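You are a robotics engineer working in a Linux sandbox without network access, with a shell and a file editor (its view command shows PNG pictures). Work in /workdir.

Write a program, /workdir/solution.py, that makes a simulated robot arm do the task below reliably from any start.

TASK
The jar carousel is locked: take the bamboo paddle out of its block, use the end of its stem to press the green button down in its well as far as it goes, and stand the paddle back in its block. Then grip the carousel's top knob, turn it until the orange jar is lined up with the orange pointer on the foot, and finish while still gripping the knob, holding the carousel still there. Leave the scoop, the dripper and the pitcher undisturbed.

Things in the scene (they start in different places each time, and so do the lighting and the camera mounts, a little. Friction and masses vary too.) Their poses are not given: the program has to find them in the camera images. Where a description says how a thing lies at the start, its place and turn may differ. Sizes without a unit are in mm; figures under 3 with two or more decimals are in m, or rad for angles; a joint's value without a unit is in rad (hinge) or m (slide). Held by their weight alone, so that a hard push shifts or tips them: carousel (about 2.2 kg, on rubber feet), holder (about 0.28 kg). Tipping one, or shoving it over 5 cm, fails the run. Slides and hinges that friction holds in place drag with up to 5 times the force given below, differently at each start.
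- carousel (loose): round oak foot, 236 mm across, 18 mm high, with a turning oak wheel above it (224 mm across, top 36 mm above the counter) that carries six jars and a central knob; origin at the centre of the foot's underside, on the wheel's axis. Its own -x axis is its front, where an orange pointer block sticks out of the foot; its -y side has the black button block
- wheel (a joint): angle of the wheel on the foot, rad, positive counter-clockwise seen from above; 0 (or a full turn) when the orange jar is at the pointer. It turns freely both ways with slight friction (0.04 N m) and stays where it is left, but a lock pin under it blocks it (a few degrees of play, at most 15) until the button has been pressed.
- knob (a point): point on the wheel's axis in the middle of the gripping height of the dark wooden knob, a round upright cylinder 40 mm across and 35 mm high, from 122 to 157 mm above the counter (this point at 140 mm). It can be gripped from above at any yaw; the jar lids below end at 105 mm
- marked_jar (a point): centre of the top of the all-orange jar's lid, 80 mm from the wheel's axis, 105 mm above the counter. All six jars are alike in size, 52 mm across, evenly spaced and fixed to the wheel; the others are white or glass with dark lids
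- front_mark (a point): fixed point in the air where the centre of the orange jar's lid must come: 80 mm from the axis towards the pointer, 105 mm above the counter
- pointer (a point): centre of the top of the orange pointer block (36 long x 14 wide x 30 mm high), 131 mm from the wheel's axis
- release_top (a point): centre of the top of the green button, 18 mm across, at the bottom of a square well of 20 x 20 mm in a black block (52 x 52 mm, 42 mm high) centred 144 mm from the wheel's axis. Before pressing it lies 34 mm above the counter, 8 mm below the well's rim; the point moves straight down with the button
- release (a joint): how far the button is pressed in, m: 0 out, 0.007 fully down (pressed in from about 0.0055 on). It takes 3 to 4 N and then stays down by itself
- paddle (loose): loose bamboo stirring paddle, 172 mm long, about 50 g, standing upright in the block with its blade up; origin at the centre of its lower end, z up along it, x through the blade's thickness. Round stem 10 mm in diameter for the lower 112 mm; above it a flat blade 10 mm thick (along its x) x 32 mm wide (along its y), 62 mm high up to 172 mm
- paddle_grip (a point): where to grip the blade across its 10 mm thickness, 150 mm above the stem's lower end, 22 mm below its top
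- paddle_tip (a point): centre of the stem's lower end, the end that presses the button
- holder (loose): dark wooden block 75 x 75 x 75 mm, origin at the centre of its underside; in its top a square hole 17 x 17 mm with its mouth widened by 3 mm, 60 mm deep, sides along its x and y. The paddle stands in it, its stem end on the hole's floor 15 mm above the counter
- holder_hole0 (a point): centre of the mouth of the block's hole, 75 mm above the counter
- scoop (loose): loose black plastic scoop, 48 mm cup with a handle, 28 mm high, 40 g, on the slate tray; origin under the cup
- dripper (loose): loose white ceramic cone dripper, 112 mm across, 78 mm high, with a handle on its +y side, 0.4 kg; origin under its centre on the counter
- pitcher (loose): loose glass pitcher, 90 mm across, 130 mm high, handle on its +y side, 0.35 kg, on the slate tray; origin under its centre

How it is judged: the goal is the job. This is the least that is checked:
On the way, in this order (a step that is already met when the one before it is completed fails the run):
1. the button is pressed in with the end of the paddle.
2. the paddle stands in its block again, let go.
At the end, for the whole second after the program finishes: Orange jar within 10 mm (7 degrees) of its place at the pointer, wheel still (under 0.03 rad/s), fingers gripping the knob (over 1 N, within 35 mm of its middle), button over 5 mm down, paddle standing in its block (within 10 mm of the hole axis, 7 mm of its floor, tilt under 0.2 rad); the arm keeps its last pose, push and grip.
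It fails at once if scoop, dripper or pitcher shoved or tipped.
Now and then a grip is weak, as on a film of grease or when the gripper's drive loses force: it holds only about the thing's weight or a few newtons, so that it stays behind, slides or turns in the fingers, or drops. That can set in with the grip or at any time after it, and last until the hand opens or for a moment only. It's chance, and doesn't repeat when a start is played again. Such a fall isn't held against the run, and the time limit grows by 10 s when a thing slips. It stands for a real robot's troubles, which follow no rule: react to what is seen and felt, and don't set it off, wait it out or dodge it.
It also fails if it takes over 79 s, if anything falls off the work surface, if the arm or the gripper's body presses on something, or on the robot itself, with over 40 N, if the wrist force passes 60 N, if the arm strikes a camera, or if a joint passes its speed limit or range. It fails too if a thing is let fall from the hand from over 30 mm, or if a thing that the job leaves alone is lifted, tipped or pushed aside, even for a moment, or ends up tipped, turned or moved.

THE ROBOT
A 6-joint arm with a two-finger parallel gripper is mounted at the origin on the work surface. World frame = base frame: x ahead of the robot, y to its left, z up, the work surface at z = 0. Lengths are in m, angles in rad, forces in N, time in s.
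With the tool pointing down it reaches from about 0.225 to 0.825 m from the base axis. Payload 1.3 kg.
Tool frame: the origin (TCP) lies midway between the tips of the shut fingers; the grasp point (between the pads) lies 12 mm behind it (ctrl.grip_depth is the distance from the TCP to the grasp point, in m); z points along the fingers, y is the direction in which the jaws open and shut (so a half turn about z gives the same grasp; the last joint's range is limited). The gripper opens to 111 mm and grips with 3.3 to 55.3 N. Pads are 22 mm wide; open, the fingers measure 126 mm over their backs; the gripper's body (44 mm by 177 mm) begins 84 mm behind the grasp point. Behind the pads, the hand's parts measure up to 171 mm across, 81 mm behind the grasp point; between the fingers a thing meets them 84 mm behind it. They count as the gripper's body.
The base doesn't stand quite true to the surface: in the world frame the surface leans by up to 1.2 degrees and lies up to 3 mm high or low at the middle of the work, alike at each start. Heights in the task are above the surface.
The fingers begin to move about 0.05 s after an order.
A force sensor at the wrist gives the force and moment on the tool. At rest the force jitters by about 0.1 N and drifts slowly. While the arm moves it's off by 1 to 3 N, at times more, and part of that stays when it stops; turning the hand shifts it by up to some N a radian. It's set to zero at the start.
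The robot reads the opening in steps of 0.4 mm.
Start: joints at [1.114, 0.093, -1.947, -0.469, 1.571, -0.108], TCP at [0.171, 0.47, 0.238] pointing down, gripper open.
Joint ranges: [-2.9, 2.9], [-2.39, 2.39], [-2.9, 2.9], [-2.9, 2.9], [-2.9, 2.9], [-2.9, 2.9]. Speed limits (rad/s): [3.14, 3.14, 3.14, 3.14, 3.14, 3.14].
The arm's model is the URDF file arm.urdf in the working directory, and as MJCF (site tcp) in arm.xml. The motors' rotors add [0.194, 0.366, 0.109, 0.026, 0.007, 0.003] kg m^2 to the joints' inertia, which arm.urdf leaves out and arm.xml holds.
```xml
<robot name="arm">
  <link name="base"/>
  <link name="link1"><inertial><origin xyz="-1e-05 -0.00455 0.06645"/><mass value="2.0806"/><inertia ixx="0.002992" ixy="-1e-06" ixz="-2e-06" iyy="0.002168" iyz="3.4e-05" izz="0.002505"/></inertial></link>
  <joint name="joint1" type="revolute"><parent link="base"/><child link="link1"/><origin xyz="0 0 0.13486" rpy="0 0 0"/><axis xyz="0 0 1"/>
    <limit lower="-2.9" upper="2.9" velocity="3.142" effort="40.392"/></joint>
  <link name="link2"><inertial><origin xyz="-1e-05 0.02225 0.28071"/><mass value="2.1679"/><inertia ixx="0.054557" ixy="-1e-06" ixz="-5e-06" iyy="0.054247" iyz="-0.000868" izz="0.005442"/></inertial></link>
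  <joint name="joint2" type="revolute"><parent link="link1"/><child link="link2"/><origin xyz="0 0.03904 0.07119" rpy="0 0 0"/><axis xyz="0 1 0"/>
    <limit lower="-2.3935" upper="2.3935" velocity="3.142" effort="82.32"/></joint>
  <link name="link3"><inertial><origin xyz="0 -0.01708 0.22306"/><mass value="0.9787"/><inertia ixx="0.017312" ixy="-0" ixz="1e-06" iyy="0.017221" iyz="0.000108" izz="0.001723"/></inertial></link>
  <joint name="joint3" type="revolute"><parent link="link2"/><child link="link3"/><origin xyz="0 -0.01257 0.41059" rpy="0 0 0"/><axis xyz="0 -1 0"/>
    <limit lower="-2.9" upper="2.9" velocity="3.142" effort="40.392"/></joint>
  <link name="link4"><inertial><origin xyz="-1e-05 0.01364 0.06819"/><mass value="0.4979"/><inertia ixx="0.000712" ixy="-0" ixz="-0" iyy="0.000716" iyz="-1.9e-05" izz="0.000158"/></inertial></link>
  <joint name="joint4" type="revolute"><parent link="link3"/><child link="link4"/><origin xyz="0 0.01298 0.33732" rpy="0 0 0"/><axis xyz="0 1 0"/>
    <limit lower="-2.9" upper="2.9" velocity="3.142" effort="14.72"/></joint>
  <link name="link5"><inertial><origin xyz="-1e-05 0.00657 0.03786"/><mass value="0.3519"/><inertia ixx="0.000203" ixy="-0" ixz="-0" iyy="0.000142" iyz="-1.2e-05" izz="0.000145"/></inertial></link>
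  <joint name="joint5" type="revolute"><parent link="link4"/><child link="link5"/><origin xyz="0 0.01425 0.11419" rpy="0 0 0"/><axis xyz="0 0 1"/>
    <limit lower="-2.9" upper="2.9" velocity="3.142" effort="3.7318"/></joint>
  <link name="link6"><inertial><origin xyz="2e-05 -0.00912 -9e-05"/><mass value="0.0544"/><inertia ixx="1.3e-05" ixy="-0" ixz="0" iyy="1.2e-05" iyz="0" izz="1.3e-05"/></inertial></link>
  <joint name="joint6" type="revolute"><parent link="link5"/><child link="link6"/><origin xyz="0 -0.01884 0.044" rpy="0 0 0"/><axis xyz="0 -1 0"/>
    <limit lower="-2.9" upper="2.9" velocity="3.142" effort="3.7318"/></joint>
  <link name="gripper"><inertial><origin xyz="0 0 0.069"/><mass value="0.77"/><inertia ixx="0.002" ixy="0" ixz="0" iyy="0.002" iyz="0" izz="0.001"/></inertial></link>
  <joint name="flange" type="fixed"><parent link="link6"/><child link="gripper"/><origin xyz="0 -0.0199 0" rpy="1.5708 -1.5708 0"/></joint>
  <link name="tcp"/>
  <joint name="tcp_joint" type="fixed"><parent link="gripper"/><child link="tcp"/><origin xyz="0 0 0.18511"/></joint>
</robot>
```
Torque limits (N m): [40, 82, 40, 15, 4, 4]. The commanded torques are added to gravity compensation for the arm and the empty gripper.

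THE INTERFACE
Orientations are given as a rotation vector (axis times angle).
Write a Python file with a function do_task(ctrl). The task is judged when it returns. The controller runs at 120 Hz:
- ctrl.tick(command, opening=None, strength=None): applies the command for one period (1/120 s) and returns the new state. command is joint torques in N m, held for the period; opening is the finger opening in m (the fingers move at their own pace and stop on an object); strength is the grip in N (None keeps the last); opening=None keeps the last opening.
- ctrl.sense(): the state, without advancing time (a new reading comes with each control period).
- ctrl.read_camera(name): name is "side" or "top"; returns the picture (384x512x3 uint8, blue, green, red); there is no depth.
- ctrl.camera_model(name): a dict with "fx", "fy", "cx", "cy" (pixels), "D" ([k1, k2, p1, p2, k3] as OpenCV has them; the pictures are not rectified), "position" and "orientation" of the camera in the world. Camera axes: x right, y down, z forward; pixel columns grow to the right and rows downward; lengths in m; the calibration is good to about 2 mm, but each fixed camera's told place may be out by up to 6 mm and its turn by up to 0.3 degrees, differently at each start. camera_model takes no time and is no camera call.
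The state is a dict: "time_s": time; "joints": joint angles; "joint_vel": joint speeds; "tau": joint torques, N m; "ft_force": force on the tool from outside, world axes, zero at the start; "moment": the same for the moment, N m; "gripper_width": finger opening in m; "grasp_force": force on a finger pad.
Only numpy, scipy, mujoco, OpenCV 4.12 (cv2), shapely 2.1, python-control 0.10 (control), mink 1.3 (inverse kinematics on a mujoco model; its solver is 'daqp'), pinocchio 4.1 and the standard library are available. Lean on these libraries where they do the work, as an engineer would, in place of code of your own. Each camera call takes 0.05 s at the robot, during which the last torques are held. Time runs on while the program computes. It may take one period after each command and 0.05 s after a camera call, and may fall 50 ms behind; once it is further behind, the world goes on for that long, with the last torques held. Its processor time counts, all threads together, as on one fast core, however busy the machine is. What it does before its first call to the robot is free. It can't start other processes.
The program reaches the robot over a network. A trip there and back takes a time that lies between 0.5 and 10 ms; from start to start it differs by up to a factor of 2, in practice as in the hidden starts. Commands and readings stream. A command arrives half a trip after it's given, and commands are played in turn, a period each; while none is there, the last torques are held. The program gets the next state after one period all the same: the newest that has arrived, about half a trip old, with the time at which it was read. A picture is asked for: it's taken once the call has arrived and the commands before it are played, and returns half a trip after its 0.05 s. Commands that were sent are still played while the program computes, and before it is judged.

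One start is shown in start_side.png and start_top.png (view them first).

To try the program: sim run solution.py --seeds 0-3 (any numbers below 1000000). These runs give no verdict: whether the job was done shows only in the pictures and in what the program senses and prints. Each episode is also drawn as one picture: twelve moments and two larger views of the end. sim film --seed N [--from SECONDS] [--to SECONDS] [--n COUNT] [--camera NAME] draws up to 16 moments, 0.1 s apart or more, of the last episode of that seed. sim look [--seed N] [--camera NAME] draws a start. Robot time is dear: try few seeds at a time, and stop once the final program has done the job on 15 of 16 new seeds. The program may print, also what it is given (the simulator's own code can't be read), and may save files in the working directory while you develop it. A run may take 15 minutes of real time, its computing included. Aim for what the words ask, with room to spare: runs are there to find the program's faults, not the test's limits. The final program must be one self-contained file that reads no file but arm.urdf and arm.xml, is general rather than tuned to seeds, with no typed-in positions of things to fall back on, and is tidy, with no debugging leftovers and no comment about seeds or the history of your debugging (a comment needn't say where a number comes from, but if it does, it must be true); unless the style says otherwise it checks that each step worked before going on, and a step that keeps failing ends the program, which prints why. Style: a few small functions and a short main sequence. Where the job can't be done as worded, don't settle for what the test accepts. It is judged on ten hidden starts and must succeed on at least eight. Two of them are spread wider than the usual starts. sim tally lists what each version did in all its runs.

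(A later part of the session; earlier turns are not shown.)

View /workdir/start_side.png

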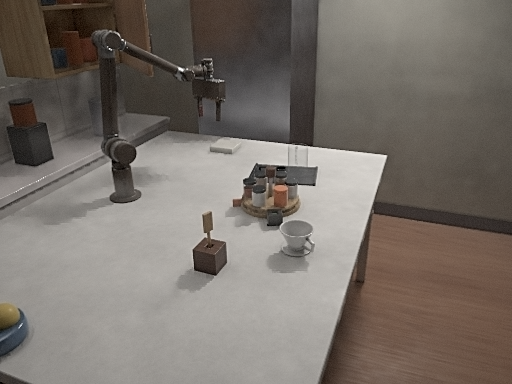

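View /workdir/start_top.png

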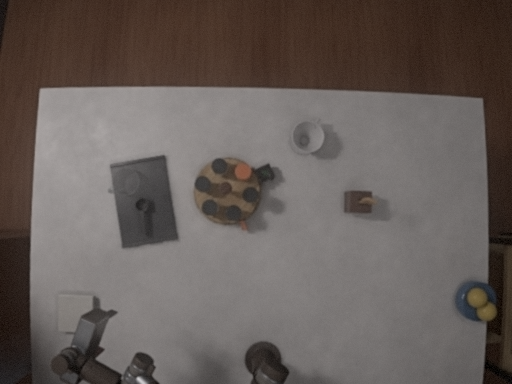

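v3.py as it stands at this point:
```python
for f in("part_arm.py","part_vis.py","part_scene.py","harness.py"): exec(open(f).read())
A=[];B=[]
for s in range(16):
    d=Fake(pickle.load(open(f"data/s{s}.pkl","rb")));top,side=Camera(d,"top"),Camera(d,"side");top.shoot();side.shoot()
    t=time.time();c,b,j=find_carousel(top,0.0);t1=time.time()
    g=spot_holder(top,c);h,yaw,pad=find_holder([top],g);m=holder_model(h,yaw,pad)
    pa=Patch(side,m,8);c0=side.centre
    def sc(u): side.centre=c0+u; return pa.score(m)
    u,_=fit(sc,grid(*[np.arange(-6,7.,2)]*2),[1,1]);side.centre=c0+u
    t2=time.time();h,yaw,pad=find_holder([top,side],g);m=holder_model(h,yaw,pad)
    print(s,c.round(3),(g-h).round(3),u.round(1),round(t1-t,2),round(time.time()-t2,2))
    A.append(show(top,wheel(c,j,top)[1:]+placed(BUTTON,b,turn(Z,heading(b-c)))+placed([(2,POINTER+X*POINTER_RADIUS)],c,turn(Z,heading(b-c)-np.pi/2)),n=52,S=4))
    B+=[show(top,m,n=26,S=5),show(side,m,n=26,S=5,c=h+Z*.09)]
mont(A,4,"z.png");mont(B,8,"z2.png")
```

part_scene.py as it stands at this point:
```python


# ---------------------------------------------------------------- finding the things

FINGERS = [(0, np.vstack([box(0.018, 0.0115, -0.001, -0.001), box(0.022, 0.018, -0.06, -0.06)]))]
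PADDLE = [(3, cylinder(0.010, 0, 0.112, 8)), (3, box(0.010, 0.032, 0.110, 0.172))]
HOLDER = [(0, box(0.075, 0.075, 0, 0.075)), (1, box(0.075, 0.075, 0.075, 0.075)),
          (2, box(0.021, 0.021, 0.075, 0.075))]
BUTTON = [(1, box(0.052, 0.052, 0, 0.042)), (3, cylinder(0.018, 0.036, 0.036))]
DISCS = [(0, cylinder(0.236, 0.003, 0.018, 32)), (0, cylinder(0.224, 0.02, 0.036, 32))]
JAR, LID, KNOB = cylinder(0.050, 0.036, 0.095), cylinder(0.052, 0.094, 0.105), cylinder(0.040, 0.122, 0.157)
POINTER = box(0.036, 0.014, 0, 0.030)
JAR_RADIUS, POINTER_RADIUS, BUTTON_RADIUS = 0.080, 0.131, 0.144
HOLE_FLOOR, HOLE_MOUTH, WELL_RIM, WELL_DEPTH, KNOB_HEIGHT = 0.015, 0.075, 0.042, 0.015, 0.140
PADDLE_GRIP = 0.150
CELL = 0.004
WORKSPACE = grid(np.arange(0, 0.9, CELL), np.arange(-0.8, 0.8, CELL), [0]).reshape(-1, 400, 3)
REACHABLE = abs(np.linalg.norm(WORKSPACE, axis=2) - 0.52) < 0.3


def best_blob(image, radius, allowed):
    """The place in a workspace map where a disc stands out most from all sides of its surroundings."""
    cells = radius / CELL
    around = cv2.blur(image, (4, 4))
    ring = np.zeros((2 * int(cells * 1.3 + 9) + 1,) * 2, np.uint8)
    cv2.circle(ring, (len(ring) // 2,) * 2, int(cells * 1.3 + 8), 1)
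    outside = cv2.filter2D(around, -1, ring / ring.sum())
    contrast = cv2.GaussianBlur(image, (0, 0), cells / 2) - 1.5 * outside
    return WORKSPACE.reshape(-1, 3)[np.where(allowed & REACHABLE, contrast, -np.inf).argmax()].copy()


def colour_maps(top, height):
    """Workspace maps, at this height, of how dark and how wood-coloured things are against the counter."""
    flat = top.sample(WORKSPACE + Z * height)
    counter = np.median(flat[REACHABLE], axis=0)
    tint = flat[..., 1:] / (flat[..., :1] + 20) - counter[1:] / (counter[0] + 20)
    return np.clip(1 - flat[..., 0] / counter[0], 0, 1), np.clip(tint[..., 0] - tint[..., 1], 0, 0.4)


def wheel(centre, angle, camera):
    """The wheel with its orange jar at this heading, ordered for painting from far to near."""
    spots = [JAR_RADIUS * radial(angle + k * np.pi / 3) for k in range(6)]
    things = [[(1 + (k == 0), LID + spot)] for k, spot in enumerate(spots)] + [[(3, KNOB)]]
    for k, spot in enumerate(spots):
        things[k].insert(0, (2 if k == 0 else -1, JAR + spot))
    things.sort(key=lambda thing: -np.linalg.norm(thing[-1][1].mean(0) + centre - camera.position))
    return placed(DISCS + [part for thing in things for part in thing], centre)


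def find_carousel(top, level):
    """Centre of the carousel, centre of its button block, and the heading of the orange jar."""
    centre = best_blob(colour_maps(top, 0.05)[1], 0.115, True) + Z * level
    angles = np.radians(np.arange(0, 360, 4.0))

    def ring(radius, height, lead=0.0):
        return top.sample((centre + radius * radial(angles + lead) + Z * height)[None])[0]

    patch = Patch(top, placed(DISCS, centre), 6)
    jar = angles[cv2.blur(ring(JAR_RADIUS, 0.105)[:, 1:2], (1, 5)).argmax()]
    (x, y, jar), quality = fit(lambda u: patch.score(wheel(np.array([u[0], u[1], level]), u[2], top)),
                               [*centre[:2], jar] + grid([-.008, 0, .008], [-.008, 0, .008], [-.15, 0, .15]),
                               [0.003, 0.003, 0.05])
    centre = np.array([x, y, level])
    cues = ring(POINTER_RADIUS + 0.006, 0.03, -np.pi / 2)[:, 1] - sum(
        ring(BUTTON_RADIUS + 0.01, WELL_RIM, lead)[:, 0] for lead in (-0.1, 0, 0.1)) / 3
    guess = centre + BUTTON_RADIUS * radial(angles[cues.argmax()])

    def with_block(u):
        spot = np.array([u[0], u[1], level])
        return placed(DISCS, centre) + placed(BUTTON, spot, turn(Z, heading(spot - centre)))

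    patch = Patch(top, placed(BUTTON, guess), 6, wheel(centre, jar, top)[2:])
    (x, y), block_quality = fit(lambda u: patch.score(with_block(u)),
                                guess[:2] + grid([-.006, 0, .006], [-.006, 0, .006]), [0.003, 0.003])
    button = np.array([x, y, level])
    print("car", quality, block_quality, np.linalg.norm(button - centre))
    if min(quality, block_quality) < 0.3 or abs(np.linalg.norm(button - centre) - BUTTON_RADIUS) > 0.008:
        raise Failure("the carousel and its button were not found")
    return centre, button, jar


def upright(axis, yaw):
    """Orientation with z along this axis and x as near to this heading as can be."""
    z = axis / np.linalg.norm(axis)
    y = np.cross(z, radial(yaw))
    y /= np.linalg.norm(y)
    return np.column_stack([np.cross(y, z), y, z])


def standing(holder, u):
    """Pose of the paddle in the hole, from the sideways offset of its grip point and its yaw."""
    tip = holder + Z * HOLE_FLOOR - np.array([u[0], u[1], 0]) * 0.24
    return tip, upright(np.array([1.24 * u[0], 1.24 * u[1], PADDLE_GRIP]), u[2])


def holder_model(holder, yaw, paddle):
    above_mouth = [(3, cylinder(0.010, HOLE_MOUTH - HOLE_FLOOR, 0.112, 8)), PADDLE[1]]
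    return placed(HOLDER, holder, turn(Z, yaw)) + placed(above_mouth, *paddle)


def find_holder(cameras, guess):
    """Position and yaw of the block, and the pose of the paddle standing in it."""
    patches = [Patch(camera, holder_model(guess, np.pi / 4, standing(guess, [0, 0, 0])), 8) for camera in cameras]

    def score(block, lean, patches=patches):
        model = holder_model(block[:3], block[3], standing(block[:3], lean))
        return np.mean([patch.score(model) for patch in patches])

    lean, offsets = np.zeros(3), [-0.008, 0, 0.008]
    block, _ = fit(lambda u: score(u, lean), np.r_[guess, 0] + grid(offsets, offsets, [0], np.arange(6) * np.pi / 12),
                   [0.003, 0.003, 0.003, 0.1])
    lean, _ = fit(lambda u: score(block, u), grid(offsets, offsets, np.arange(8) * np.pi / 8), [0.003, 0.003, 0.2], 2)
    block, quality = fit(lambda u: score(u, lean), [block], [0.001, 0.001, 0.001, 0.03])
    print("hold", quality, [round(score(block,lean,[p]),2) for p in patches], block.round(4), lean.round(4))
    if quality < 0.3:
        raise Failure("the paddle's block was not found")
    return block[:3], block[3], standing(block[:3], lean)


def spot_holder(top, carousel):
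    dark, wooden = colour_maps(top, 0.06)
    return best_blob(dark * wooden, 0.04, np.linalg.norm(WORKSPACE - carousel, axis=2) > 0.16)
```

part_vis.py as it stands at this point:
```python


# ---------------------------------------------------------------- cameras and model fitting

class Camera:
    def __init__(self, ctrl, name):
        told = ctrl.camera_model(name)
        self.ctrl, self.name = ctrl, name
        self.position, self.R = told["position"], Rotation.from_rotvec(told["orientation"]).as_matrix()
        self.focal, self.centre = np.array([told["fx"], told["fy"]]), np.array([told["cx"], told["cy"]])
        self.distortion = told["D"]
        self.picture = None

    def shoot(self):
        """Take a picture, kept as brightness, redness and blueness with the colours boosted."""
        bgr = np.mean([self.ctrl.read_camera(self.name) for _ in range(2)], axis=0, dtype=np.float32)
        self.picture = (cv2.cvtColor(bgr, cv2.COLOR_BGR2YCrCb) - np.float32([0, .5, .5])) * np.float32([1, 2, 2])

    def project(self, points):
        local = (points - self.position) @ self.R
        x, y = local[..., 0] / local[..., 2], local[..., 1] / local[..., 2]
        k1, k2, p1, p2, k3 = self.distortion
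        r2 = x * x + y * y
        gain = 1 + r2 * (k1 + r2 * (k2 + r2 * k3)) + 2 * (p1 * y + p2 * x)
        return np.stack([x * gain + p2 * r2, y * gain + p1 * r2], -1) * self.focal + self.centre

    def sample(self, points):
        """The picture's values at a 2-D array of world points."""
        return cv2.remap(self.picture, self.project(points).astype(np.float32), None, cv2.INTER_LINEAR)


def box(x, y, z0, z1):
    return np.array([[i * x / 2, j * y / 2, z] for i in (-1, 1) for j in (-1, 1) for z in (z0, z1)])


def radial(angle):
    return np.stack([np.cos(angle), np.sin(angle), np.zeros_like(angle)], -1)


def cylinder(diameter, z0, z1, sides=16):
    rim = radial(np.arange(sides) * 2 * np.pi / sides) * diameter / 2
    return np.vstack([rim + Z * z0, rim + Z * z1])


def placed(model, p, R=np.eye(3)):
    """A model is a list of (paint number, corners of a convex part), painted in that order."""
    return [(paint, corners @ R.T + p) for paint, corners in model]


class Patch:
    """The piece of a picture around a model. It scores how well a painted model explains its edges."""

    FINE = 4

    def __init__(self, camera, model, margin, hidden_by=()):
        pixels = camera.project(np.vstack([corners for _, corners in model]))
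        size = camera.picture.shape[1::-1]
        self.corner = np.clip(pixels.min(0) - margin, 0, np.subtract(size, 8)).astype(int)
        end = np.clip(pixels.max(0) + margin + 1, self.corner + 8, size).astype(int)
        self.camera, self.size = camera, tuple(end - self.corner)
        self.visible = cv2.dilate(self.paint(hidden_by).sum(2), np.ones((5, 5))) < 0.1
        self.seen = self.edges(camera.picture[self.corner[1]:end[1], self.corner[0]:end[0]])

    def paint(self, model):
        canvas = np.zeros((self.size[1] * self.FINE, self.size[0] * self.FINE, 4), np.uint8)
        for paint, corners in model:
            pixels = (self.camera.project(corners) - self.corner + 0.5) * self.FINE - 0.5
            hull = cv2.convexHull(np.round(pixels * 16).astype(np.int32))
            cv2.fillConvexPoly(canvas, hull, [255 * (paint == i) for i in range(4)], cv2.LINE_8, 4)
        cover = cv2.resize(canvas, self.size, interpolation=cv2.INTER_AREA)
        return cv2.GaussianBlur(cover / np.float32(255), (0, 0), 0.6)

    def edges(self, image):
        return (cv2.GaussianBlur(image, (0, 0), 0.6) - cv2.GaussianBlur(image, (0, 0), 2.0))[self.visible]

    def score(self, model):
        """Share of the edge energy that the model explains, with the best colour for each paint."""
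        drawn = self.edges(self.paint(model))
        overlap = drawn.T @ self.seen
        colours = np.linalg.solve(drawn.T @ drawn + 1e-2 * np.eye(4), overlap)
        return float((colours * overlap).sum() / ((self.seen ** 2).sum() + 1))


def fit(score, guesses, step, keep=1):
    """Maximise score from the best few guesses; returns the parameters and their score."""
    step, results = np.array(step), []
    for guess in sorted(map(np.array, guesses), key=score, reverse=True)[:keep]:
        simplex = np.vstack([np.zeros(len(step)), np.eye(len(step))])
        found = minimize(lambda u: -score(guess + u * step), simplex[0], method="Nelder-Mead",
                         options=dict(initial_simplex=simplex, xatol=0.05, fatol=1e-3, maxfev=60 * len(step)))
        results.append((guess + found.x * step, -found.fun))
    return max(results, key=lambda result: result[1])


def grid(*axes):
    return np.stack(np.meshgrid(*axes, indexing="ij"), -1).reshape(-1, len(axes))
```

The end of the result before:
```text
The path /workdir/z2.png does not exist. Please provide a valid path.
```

```bash
cd /workdir; cat > v4.py <<'E'
for f in("part_arm.py","part_vis.py","part_scene.py","harness.py"): exec(open(f).read())
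A=[]
for s in range(16):
    d=Fake(pickle.load(open(f"data/s{s}.pkl","rb")));top=Camera(d,"top");top.shoot()
    dk,w=colour_maps(top,.05);c=best_blob(w,.115,True)
    im=cv2.cvtColor((w*600*(.5+.5*REACHABLE)).astype(np.uint8),cv2.COLOR_GRAY2BGR);cv2.circle(im,(int((c[1]+.8)/CELL),int(c[0]/CELL)),3,(0,0,255),-1);A.append(im)
mont(A,4)
E
python v4.py
```

View /workdir/z.png

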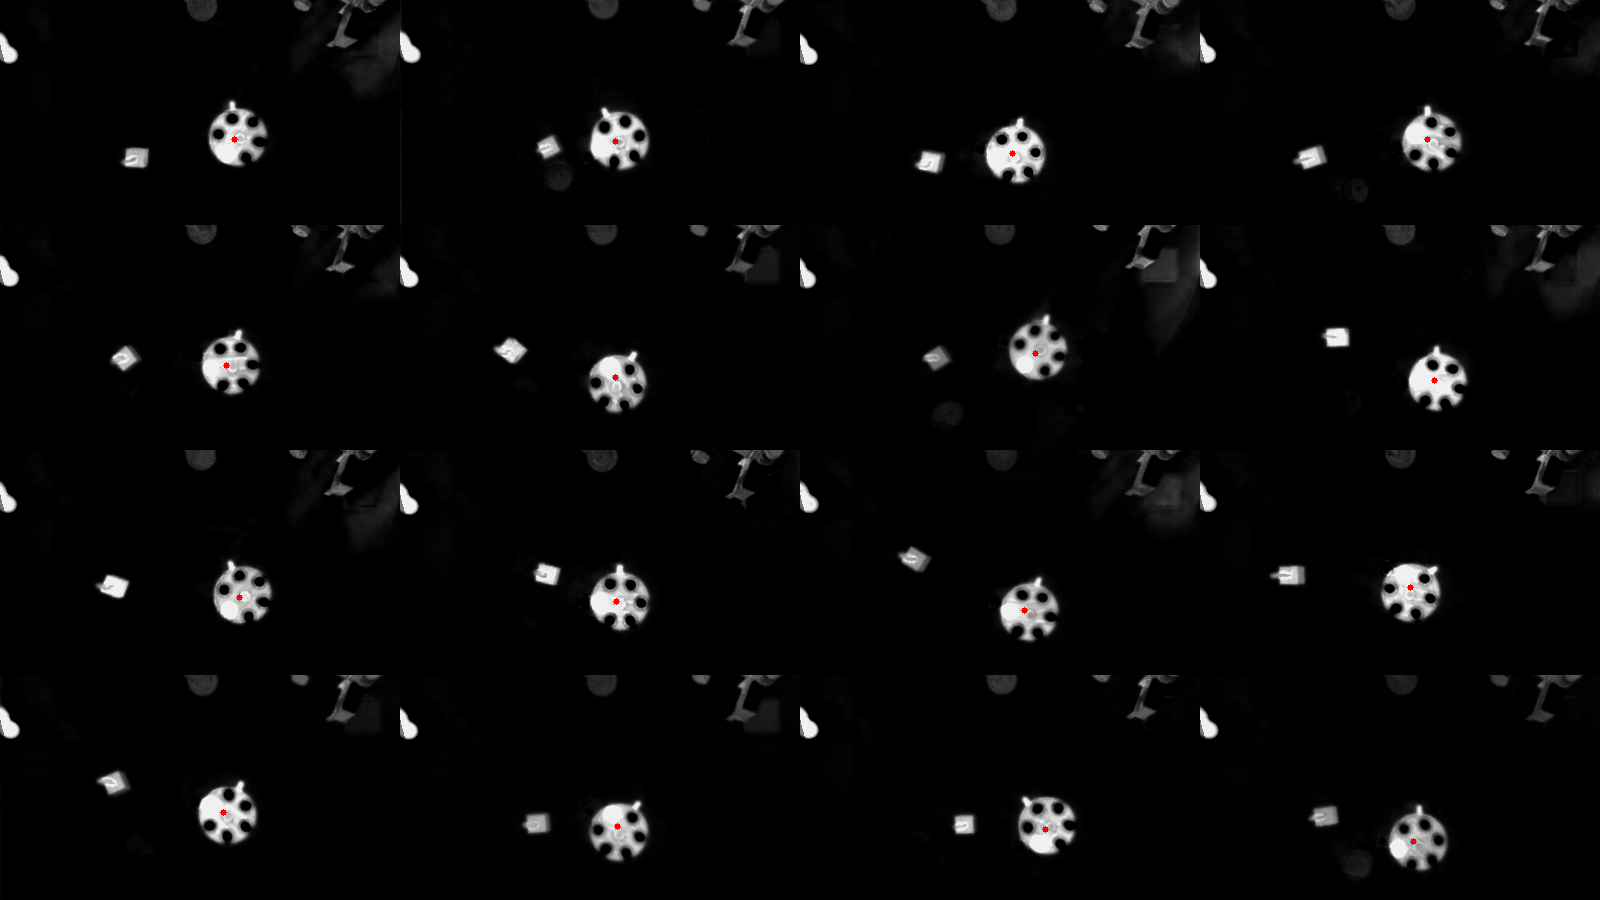

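```bash
cd /workdir; python - <<'E'
s=open("part_scene.py").read()
a=s.index("def best_blob");b=s.index("def colour_maps")
s=s[:a]+'''def best_disc(image, radius, allowed=True):
    """The place in a workspace map where a disc of this radius holds the most."""
    disc = cv2.getStructuringElement(cv2.MORPH_ELLIPSE, (2 * round(radius / CELL) + 1,) * 2)
    filled = cv2.filter2D(image, -1, disc / disc.sum())
    return WORKSPACE.reshape(-1, 3)[(filled * (allowed & REACHABLE)).argmax()].copy()


'''+s[b:]
s=s.replace("best_blob(colour_maps(top, 0.05)[1], 0.115, True)","best_disc(colour_maps(top, 0.03)[1], 0.115)").replace("best_blob(dark * wooden, 0.04,","best_disc(dark * wooden ** 2, 0.04,")
s=s.replace("np.arange(-0.8, 0.8, CELL), [0]).reshape(-1, 400, 3)","np.arange(-175, 175) * CELL, [0]).reshape(-1, 350, 3)").replace("np.clip(tint[..., 0] - tint[..., 1], 0, 0.4)","np.clip(tint[..., 0] - tint[..., 1], 0, 0.3)")
open("part_scene.py","w").write(s)
E
OMP_NUM_THREADS=1 python v3.py
```

View /workdir/z.png

View /workdir/z2.png

```text
car 0.5271727715442601 0.5583699909948957 0.1426678751575237
hold 0.8180800028546532 [np.float64(0.82)] [ 0.6281 -0.2551  0.0045 -0.0623] [0.0018 0.0023 0.2805]
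hold 0.6456892808371217 [np.float64(0.81), np.float64(0.48)] [ 0.6283 -0.2549  0.0041 -0.0471] [ 0.0027 -0.001   0.2267]
0 [0.549 0.152 0.   ] [-0.     0.003 -0.004] [-1.7 -0.9] 0.12 0.37
car 0.35503478964128266 0.7047592597154335 0.14263034194057836
hold 0.43853388411941013 [np.float64(0.44)] [ 0.5842 -0.2011  0.0015  0.4605] [0.0005 0.0009 0.3574]
hold 0.3473088754338735 [np.float64(0.44), np.float64(0.26)] [ 0.5841 -0.2009  0.0014  0.4506] [0.0007 0.0014 0.3851]
1 [0.561 0.077 0.   ] [ 0.004 -0.003 -0.001] [0.8 2.1] 0.11 0.34
car 0.48442024814732504 0.6006323539252565 0.1429538071794931
hold 0.6746959183039533 [np.float64(0.67)] [ 6.4420e-01 -2.7510e-01 -4.0000e-04  1.3609e+00] [-0.      0.0021 -0.1938]
hold 0.5650037085582732 [np.float64(0.67), np.float64(0.46)] [ 6.4430e-01 -2.7480e-01 -7.0000e-04  1.3742e+00] [ 0.0002  0.0014 -0.189 ]
2 [0.618 0.06  0.   ] [-0.    -0.001  0.001] [-0.3 -1.8] 0.12 0.33
car 0.4933465426429224 0.6332043451947413 0.14271483431657522
hold 0.7796221699546995 [np.float64(0.78)] [ 0.628  -0.3546 -0.0013  0.3123] [0.0004 0.0017 0.2822]
hold 0.6392575824664805 [np.float64(0.74), np.float64(0.54)] [ 0.6281 -0.3544 -0.0016  0.3362] [ 0.0083 -0.0215  0.4441]
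3 [0.569 0.127 0.   ] [-0.    -0.002  0.002] [ 1.8 -1.9] 0.12 0.39
car 0.39688063190120515 0.5323001993623356 0.14089473437913738
hold 0.736906471991559 [np.float64(0.74)] [ 0.5317 -0.2965  0.0008  0.6743] [3.000e-04 2.100e-03 5.647e-01]
hold 0.7133633712347076 [np.float64(0.72), np.float64(0.7)] [ 0.5314 -0.2959  0.001   0.6408] [0.0006 0.0011 0.5205]
4 [0.561 0.123 0.   ] [ 0.001 -0.004 -0.001] [-0.1 -0.5] 0.12 0.35
car 0.5223557892498284 0.5764967173753829 0.14213168739390492
hold 0.7810087303784515 [np.float64(0.78)] [ 0.5011 -0.3548  0.0015  0.8783] [2.0000e-03 1.0000e-04 2.4576e+00]
hold 0.763162725618528 [np.float64(0.77), np.float64(0.76)] [ 0.501  -0.3545  0.0013  0.853 ] [ 1.8000e-03 -6.0000e-04  2.4338e+00]
5 [0.635 0.067 0.   ] [-0.001  0.003 -0.001] [-0.5 -1.3] 0.14 0.35
car 0.515379727120691 0.6843322677304092 0.14408068438784138
hold 0.8452274301614348 [np.float64(0.85)] [ 0.5305 -0.2497 -0.001   0.5789] [ 0.     -0.0013  0.1218]
hold 0.6757999909405767 [np.float64(0.82), np.float64(0.53)] [ 0.5303 -0.2494 -0.0016  0.545 ] [ 0.0003 -0.0015  0.1719]
6 [0.502 0.154 0.   ] [ 0.002 -0.003  0.002] [ 2.6 -2.2] 0.11 0.35
car 0.497123259896206 0.5611563912830703 0.14252138792568433
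hold 0.8581473019983962 [np.float64(0.86)] [ 4.484e-01 -2.529e-01  4.000e-04  2.820e-02] [-0.0005  0.0015 -0.1781]
hold 0.7905405074841281 [np.float64(0.84), np.float64(0.74)] [ 4.482e-01 -2.523e-01  3.000e-04  4.940e-02] [ 0.      0.0005 -0.0964]
7 [0.63  0.152 0.   ] [-0.  0. -0.] [-1.1 -1.9] 0.13 0.33
car 0.5187566702971627 0.6231268738857617 0.14189486455138728
hold 0.854060272747276 [np.float64(0.85)] [ 5.4340e-01 -3.4450e-01 -1.0000e-04  1.2124e+00] [-4.000e-04 -9.000e-04  2.784e+00]
hold 0.8134184640529794 [np.float64(0.85), np.float64(0.77)] [ 5.4320e-01 -3.4430e-01  1.0000e-04  1.2083e+00] [ 5.000e-04 -6.000e-04  2.868e+00]
8 [0.58  0.171 0.   ] [ 0.005  0.008 -0.   ] [-0.4 -0.9] 0.13 0.34
car 0.5085526397099427 0.5245194065405664 0.14368130796631953
hold 0.7587232481062502 [np.float64(0.76)] [ 4.9540e-01 -2.1110e-01  6.0000e-04  1.3385e+00] [ 1.4000e-03 -4.0000e-04  2.6688e+00]
hold 0.7432337089961025 [np.float64(0.76), np.float64(0.73)] [ 4.9540e-01 -2.1110e-01  5.0000e-04  1.3381e+00] [ 1.5000e-03 -6.0000e-04  2.6905e+00]
9 [0.605 0.08  0.   ] [ 0.001 -0.001 -0.   ] [-3.3 -1.6] 0.13 0.3
car 0.39490256361195986 0.5345379743149101 0.1426618640671227
hold 0.8129108344806459 [np.float64(0.81)] [ 0.4371 -0.3373  0.003   1.016 ] [-8.0000e-04  8.0000e-04  2.6646e+00]
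hold 0.7386957326950927 [np.float64(0.8), np.float64(0.67)] [ 0.437  -0.3372  0.0029  1.0016] [-1.0000e-04  1.3000e-03  2.7244e+00]
10 [0.65  0.117 0.   ] [-0.001 -0.007 -0.003] [ 0.2 -3. ] 0.12 0.35
car 0.4018188967404875 0.49843176066818423 0.14080491933150097
hold 0.8115260764785553 [np.float64(0.81)] [ 0.4996 -0.438  -0.0017  0.0309] [0.001  0.0023 0.1069]
hold 0.7452014674328897 [np.float64(0.8), np.float64(0.69)] [ 0.4998 -0.4379 -0.0016  0.0358] [0.0008 0.0009 0.1834]
11 [0.57 0.04 0.  ] [ 0.    -0.002  0.002] [ 1.4 -3.2] 0.11 0.38
car 0.4445992150023022 0.6283559055330257 0.1420439645313835
hold 0.8094483412743417 [np.float64(0.81)] [ 0.4313 -0.3402 -0.0029  0.4103] [ 0.0004 -0.0048  0.099 ]
hold 0.6393708296853318 [np.float64(0.8), np.float64(0.48)] [ 0.4312 -0.3409 -0.0029  0.4108] [ 0.0011 -0.0011  0.1434]
12 [0.559 0.108 0.   ] [-0.003 -0.003  0.003] [-2.7 -2.1] 0.11 0.36
car 0.4242782400909412 0.5068905860484036 0.14230554113341434
hold 0.6697750471395555 [np.float64(0.67)] [ 0.5919 -0.2501 -0.0018  0.0883] [2.1000e-03 6.0000e-04 3.0326e+00]
hold 0.5654044441697873 [np.float64(0.66), np.float64(0.47)] [ 0.592  -0.2497 -0.0018  0.0999] [ 0.0019 -0.0008 -0.0877]
13 [0.628 0.075 0.   ] [ 0.    -0.002  0.002] [-2.6 -3.3] 0.11 0.36
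car 0.3744103518762722 0.5940551406191931 0.14399891328704206
hold 0.7094244333560082 [np.float64(0.71)] [ 0.5956 -0.1392  0.0025  0.0437] [0.0005 0.0004 0.1662]
hold 0.478891536146551 [np.float64(0.72), np.float64(0.24)] [ 0.5955 -0.139   0.0024  0.051 ] [0.0011 0.     0.1642]
14 [0.601 0.189 0.   ] [ 0.001 -0.005 -0.002] [-1.1  2. ] 0.12 0.31
car 0.453300872752146 0.4199976028104916 0.14419547078499956
hold 0.7463447271641915 [np.float64(0.75)] [ 0.5628 -0.299   0.0036  0.1287] [ 0.0063 -0.0202  0.275 ]
hold 0.7118090277919974 [np.float64(0.73), np.float64(0.7)] [ 0.5627 -0.2993  0.0038  0.1454] [ 0.0015 -0.0031  0.1721]
15 [0.669 0.072 0.   ] [ 0.001 -0.001 -0.004] [ 0.1 -0.1] 0.11 0.35
```

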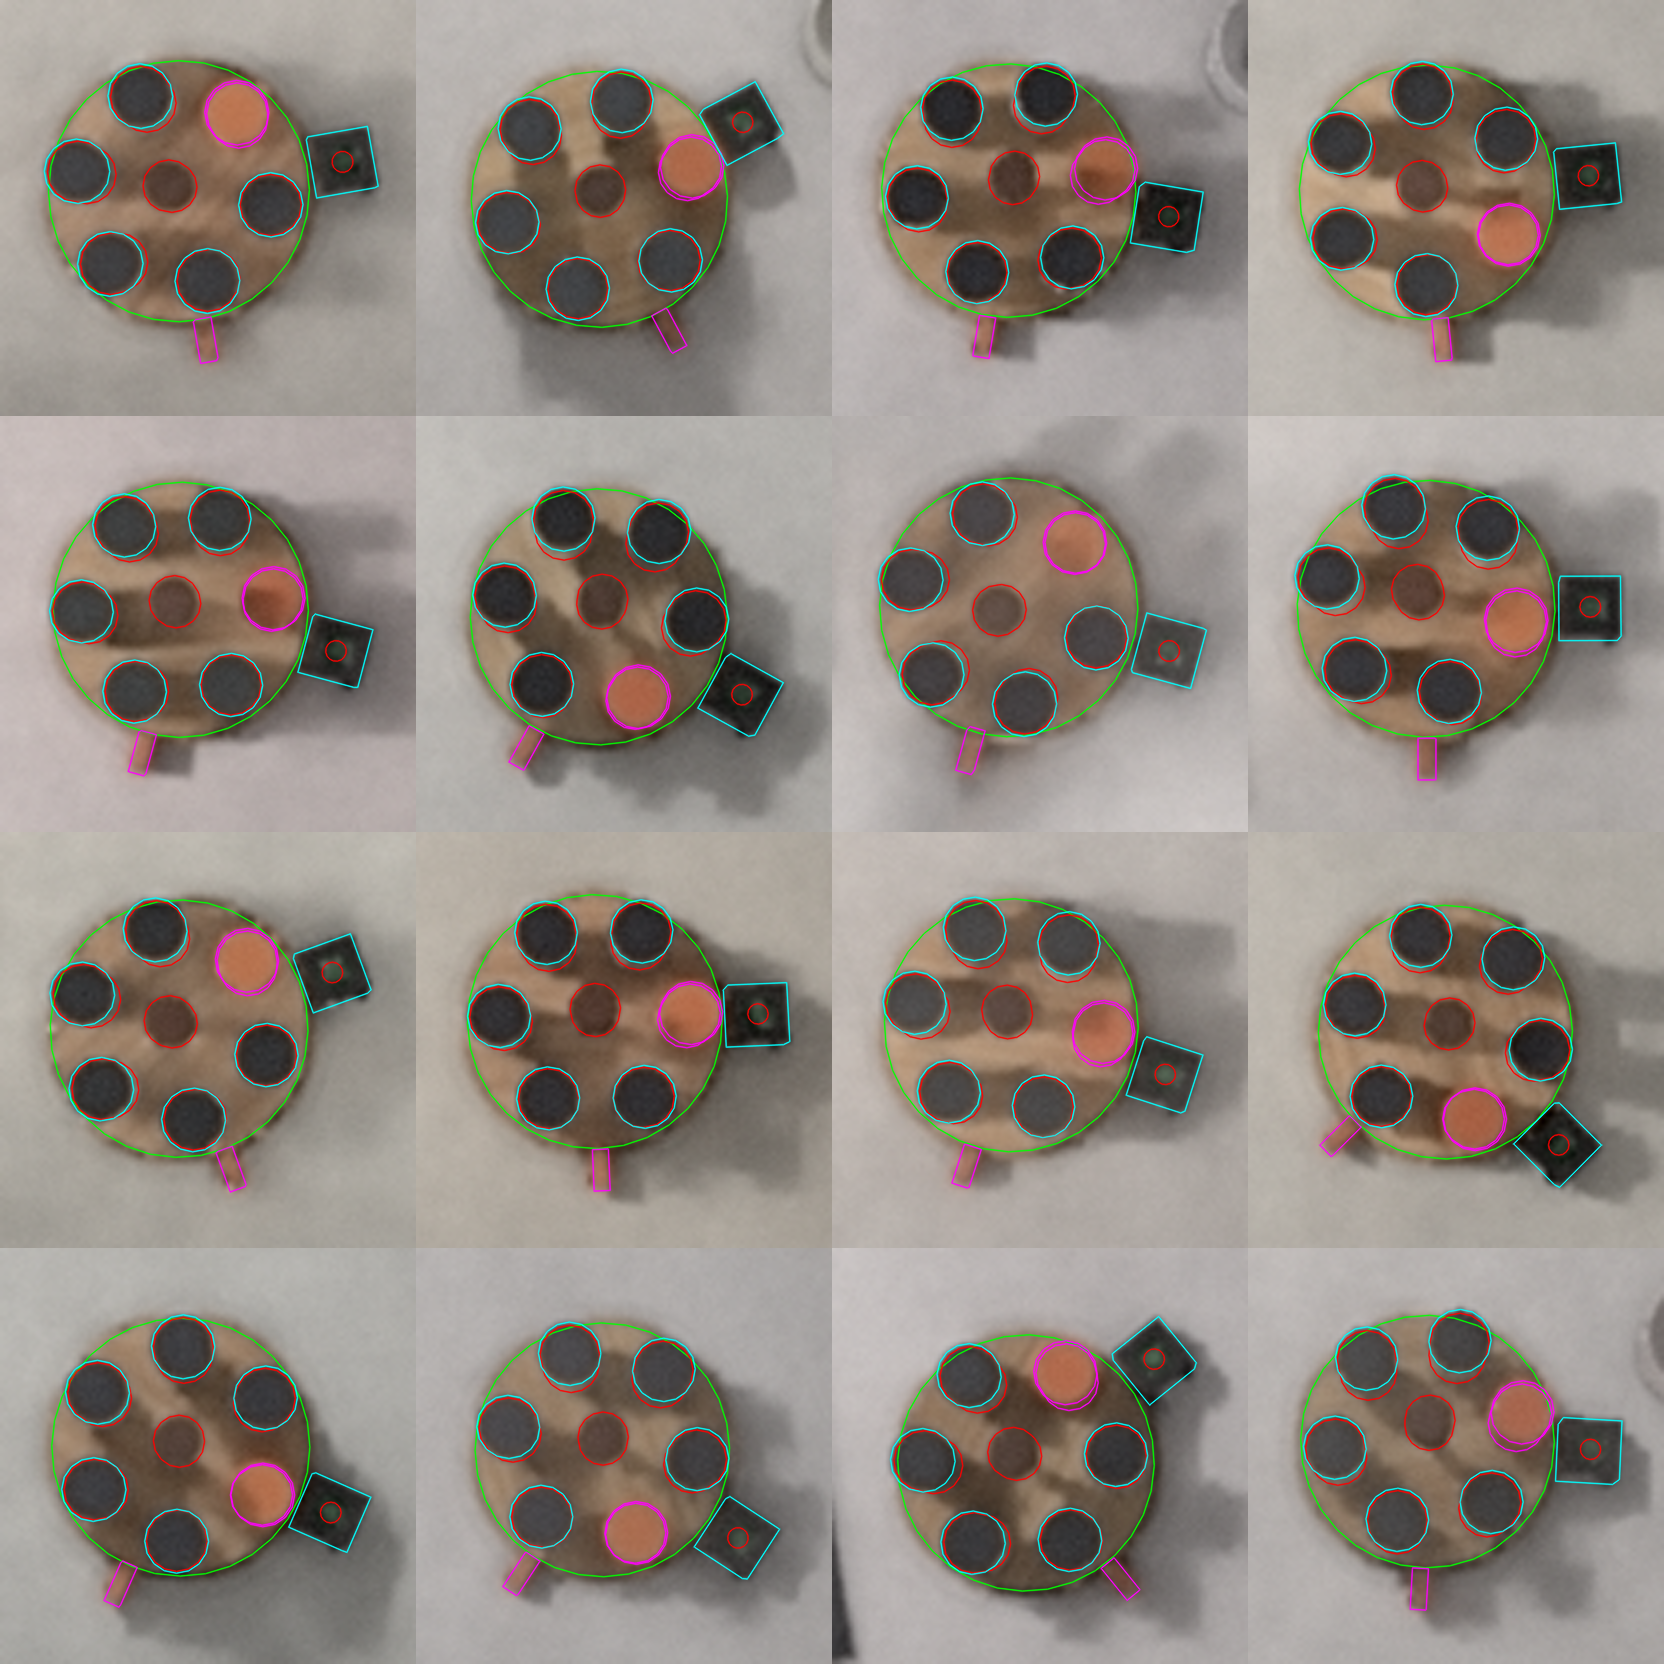

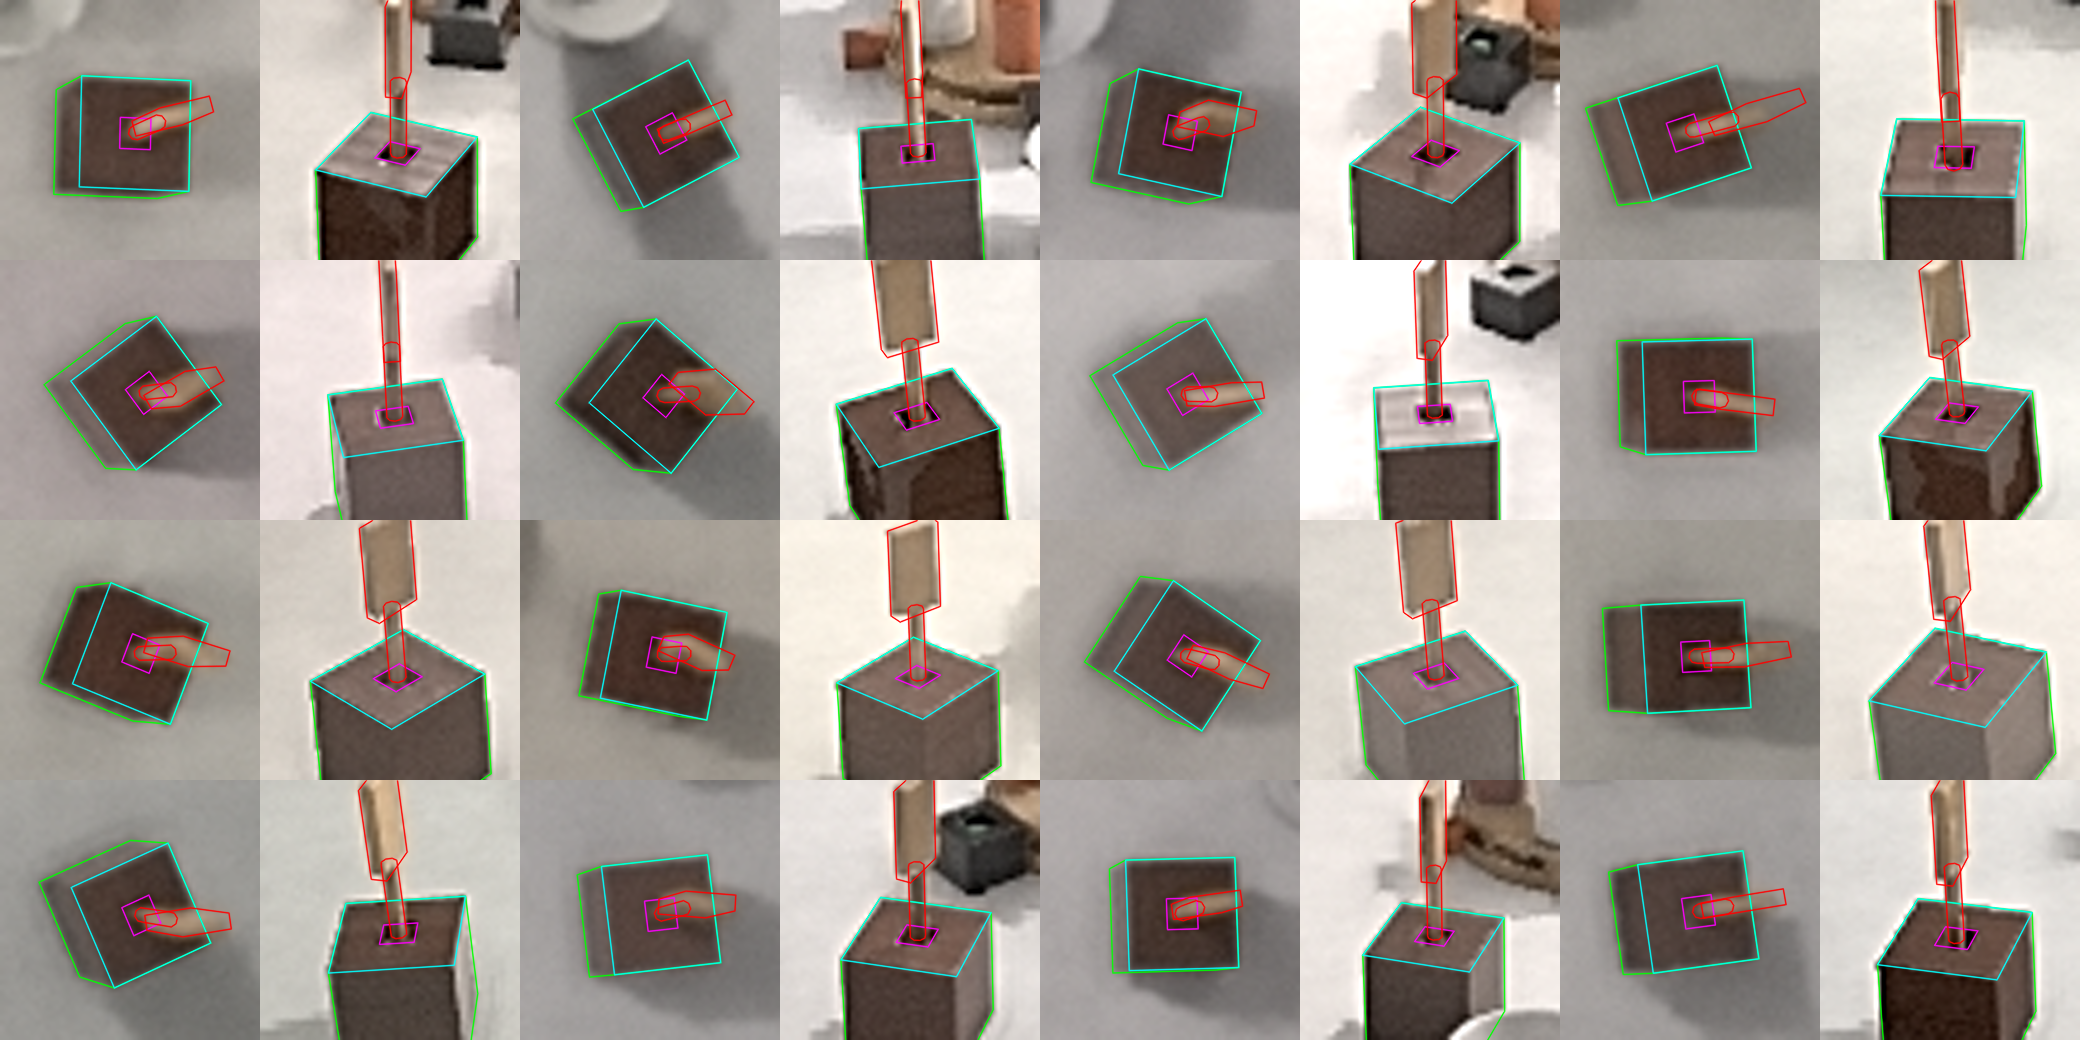

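```bash
cd /workdir; cat > v5.py <<'E'
for f in("part_arm.py","part_vis.py","part_scene.py","harness.py"): exec(open(f).read().replace('print("','("'))
for s in range(16):
    d=Fake(pickle.load(open(f"data/s{s}.pkl","rb")));top,side=Camera(d,"top"),Camera(d,"side");top.shoot();side.shoot()
    c,b,j=find_carousel(top,0.0)
    g=spot_holder(top,c);h,yaw,pad=find_holder([top],g);m=holder_model(h,yaw,standing(h,[0,0,heading(pad[1][:,0])]))
    pa=Patch(side,m,8);c0=side.centre
    def sc(u): side.centre=c0+u; return pa.score(m)
    u,_=fit(sc,grid(*[np.arange(-6,7.,2)]*2),[1,1]);side.centre=c0+u
    out=[]
    P=top.picture,side.picture
    for w in (1,2,4):
        top.picture,side.picture=[p*np.float32([1,w,w]) for p in P]
        pat=[Patch(cm,placed(PADDLE[1:],h+Z*.015),9) for cm in(top,side)]
        o=[-.008,0,.008]
        u,q=fit(lambda u:np.mean([p.score(holder_model(h,yaw,standing(h,u))) for p in pat]),grid(o,o,np.arange(8)*np.pi/8),[.003,.003,.2],3)
        c2,b2,j2=find_carousel(top,0.0) if w<4 else (c,b,j)
        out.append("%5.1f %5.1f %5.2f q%.2f  b %5.1f|"%(u[0]*1e3,u[1]*1e3,wrap(u[2],np.pi),q,np.linalg.norm(b2-c2)*1e3))
    print(s,*out)
E
OMP_NUM_THREADS=1 python v5.py
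```

```text
0   3.6  -2.1  0.23 q0.49  b 142.7|   3.6  -2.1  0.23 q0.48  b 143.3|   1.8   1.9  0.23 q0.47  b 142.7|
1   2.5  -2.0  0.44 q0.43  b 142.6|   0.8   2.1  0.42 q0.42  b 142.4|   0.5   1.8  0.39 q0.41  b 142.6|
2   0.2   2.0 -0.20 q0.46  b 143.0|   0.1   2.2 -0.19 q0.46  b 142.7|   0.4   2.1 -0.16 q0.46  b 143.0|
3   9.2 -22.7  0.47 q0.77  b 142.7|   9.2 -23.2  0.47 q0.75  b 142.9|   9.1 -22.3  0.46 q0.69  b 142.7|
4  -0.3   1.9  0.52 q0.85  b 140.9|  -0.3   2.0  0.52 q0.84  b 141.3|  -0.3   1.9  0.52 q0.81  b 140.9|
5   1.4  -0.3 -0.75 q0.74  b 142.1|   1.3  -0.3 -0.76 q0.73  b 141.0|   1.2   0.4 -0.74 q0.71  b 142.1|
6   0.2  -1.0  0.22 q0.63  b 144.1|   0.1  -0.8  0.22 q0.62  b 144.1|   0.0  -0.6  0.22 q0.61  b 144.1|
7   0.1   0.5 -0.04 q0.72  b 142.5|  -0.0   1.1 -0.03 q0.71  b 142.6|  -0.2   1.4 -0.03 q0.68  b 142.5|
8   0.8  -0.7 -0.25 q0.80  b 141.9|   0.8  -0.8 -0.25 q0.79  b 142.3|   0.5   0.0 -0.27 q0.75  b 141.9|
9   1.8  -1.5 -0.40 q0.78  b 143.7|   1.7  -1.4 -0.40 q0.77  b 144.1|   1.4  -0.5 -0.44 q0.74  b 143.7|
10   0.5   0.5 -0.38 q0.79  b 142.7|   0.6   0.5 -0.39 q0.78  b 142.5|   0.3   1.3 -0.45 q0.75  b 142.7|
11   1.1  -0.1  0.19 q0.69  b 140.8|   1.1  -0.0  0.19 q0.68  b 141.8|   0.5   0.6  0.21 q0.67  b 140.8|
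12   1.2  -0.4  0.14 q0.73  b 142.0|   1.1  -0.2  0.14 q0.72  b 142.1|   0.9  -0.1  0.15 q0.70  b 142.0|
13   2.4  -2.4 -0.08 q0.58  b 142.3|   2.3  -2.2 -0.09 q0.57  b 141.6|   2.2  -1.4 -0.13 q0.55  b 142.3|
14   0.9   0.2  0.17 q0.56  b 144.0|   0.9   0.2  0.16 q0.56  b 143.8|   0.9   0.3  0.17 q0.55  b 144.0|
15   1.5  -2.3  0.18 q0.77  b 144.2|   1.5  -2.3  0.18 q0.76  b 144.2|   0.9  -1.0  0.17 q0.74  b 144.2|
```

```bash
cd /workdir; python - <<'E'
import pickle,cv2,numpy as np
A=[]
for s,c1,c2 in((3,(378,181),(230,255)),(15,(362,201),(209,245))):
    d=pickle.load(open(f"data/s{s}.pkl","rb"))
    for n,c in(("top",c1),("side",c2)):
        A.append(cv2.resize(np.clip(np.mean(d[n],0)*1.3,0,255).astype(np.uint8)[c[1]-36:c[1]+36,c[0]-24:c[0]+24],None,fx=10,fy=10,interpolation=cv2.INTER_CUBIC))
cv2.imwrite("z.png",np.hstack(A))
E
```

View /workdir/z.png

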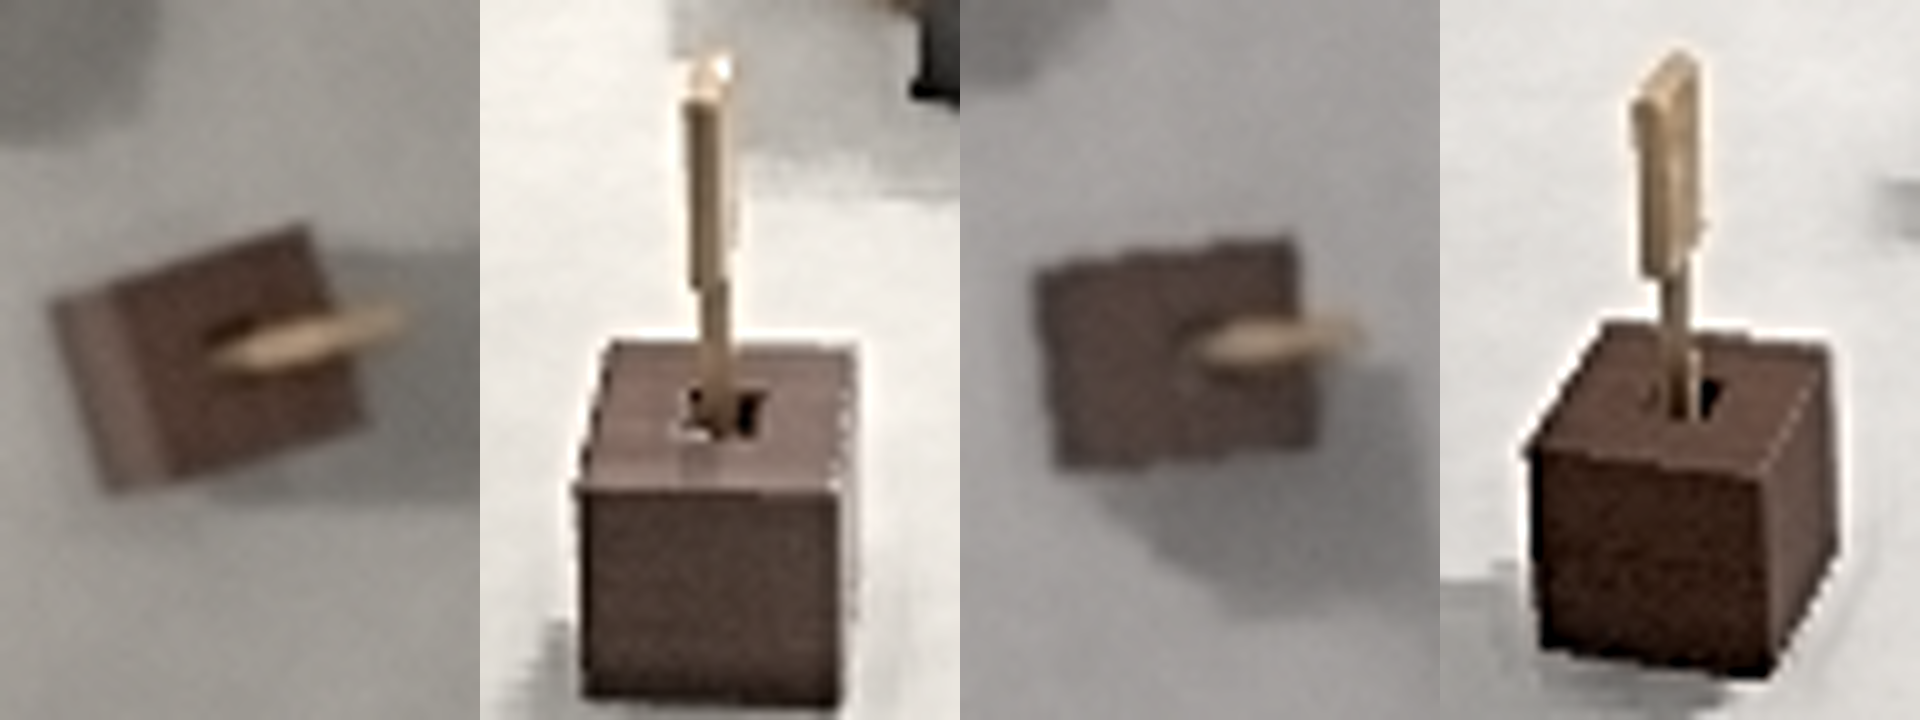

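```bash
cd /workdir; python - <<'E'
s=open("part_vis.py").read()
a=s.index("    def edges(self");b=s.index("def fit(")
s=s[:a]+'''    def edges(self, image, scale):
        return (cv2.GaussianBlur(image, (0, 0), scale) - cv2.GaussianBlur(image, (0, 0), 3.3 * scale))[self.visible]

    def score(self, model):
        """Share of the edge energy that the model explains, with the best colour for each paint."""
        cover, shares = self.paint(model), []
        for scale, seen in self.seen:
            drawn = self.edges(cover, scale)
            overlap = drawn.T @ seen
            colours = np.linalg.solve(drawn.T @ drawn + 1e-2 * np.eye(4), overlap)
            shares.append((colours * overlap).sum() / ((seen ** 2).sum() + 1))
        return float(np.mean(shares))


'''+s[b:]
s=s.replace('''        self.seen = self.edges(camera.picture[self.corner[1]:end[1], self.corner[0]:end[0]])
''','''        piece = camera.picture[self.corner[1]:end[1], self.corner[0]:end[0]]
        self.seen = [(0.6, self.edges(piece, 0.6))]
        if tinted:  # colour is blurrier than brightness, so it is compared at a coarser scale
            self.seen.append((1.2, self.edges(piece[..., 1:], 1.2)))
''').replace("hidden_by=()):","hidden_by=(), tinted=False):")
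open("part_vis.py","w").write(s)
s=open("v5.py").read()
s=s.replace("for w in (1,2,4):","for w in (0,.01):").replace("top.picture,side.picture=[p*np.float32([1,w,w]) for p in P]","").replace(",9) for",",9,tinted=True) for").replace("for p in pat]),","for p in pat])-w*(u[0]**2+u[1]**2)/1e-4,").replace("find_carousel(top,0.0) if w<4 else ","")
open("v5.py","w").write(s)
E
OMP_NUM_THREADS=1 python v5.py
```

```text
0   2.3   2.0  0.20 q0.54  b 142.9|   2.3   1.9  0.20 q0.54  b 142.9|
1   0.0   2.0  0.38 q0.44  b 142.7|   0.0   1.8  0.38 q0.44  b 142.7|
2   0.1   1.9 -0.17 q0.57  b 142.8|   0.1   2.0 -0.18 q0.57  b 142.8|
3  -0.1   1.4  0.34 q0.76  b 142.7|   0.0   0.6  0.35 q0.76  b 142.7|
4  -0.5   2.3  0.54 q0.86  b 140.8|  -0.7   2.7  0.54 q0.86  b 140.8|
5   1.2   0.6 -0.77 q0.81  b 142.1|   1.2   0.6 -0.77 q0.81  b 142.1|
6   0.1  -0.5  0.22 q0.72  b 143.9|   0.0  -0.5  0.22 q0.72  b 143.9|
7  -0.8   2.1 -0.06 q0.76  b 142.5|  -0.8   2.0 -0.06 q0.76  b 142.5|
8   0.4   0.3 -0.28 q0.83  b 141.9|   0.4  -0.0 -0.28 q0.83  b 141.9|
9   1.3  -0.6 -0.45 q0.81  b 143.7|   1.2  -0.3 -0.46 q0.81  b 143.7|
10   0.2   1.6 -0.47 q0.81  b 142.1|   0.2   1.6 -0.47 q0.81  b 142.1|
11   0.2   1.7  0.20 q0.74  b 140.6|   0.2   1.7  0.20 q0.74  b 140.6|
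12   0.7   0.9  0.12 q0.81  b 142.4|   0.6   0.8  0.13 q0.81  b 142.4|
13   2.0  -0.5 -0.13 q0.71  b 142.3|   2.2   0.1 -0.15 q0.71  b 142.3|
14   1.6  -0.1  0.14 q0.63  b 144.0|   1.6   0.2  0.14 q0.63  b 144.0|
15   0.6  -0.2  0.15 q0.80  b 144.3|   0.6  -0.1  0.15 q0.80  b 144.3|
```

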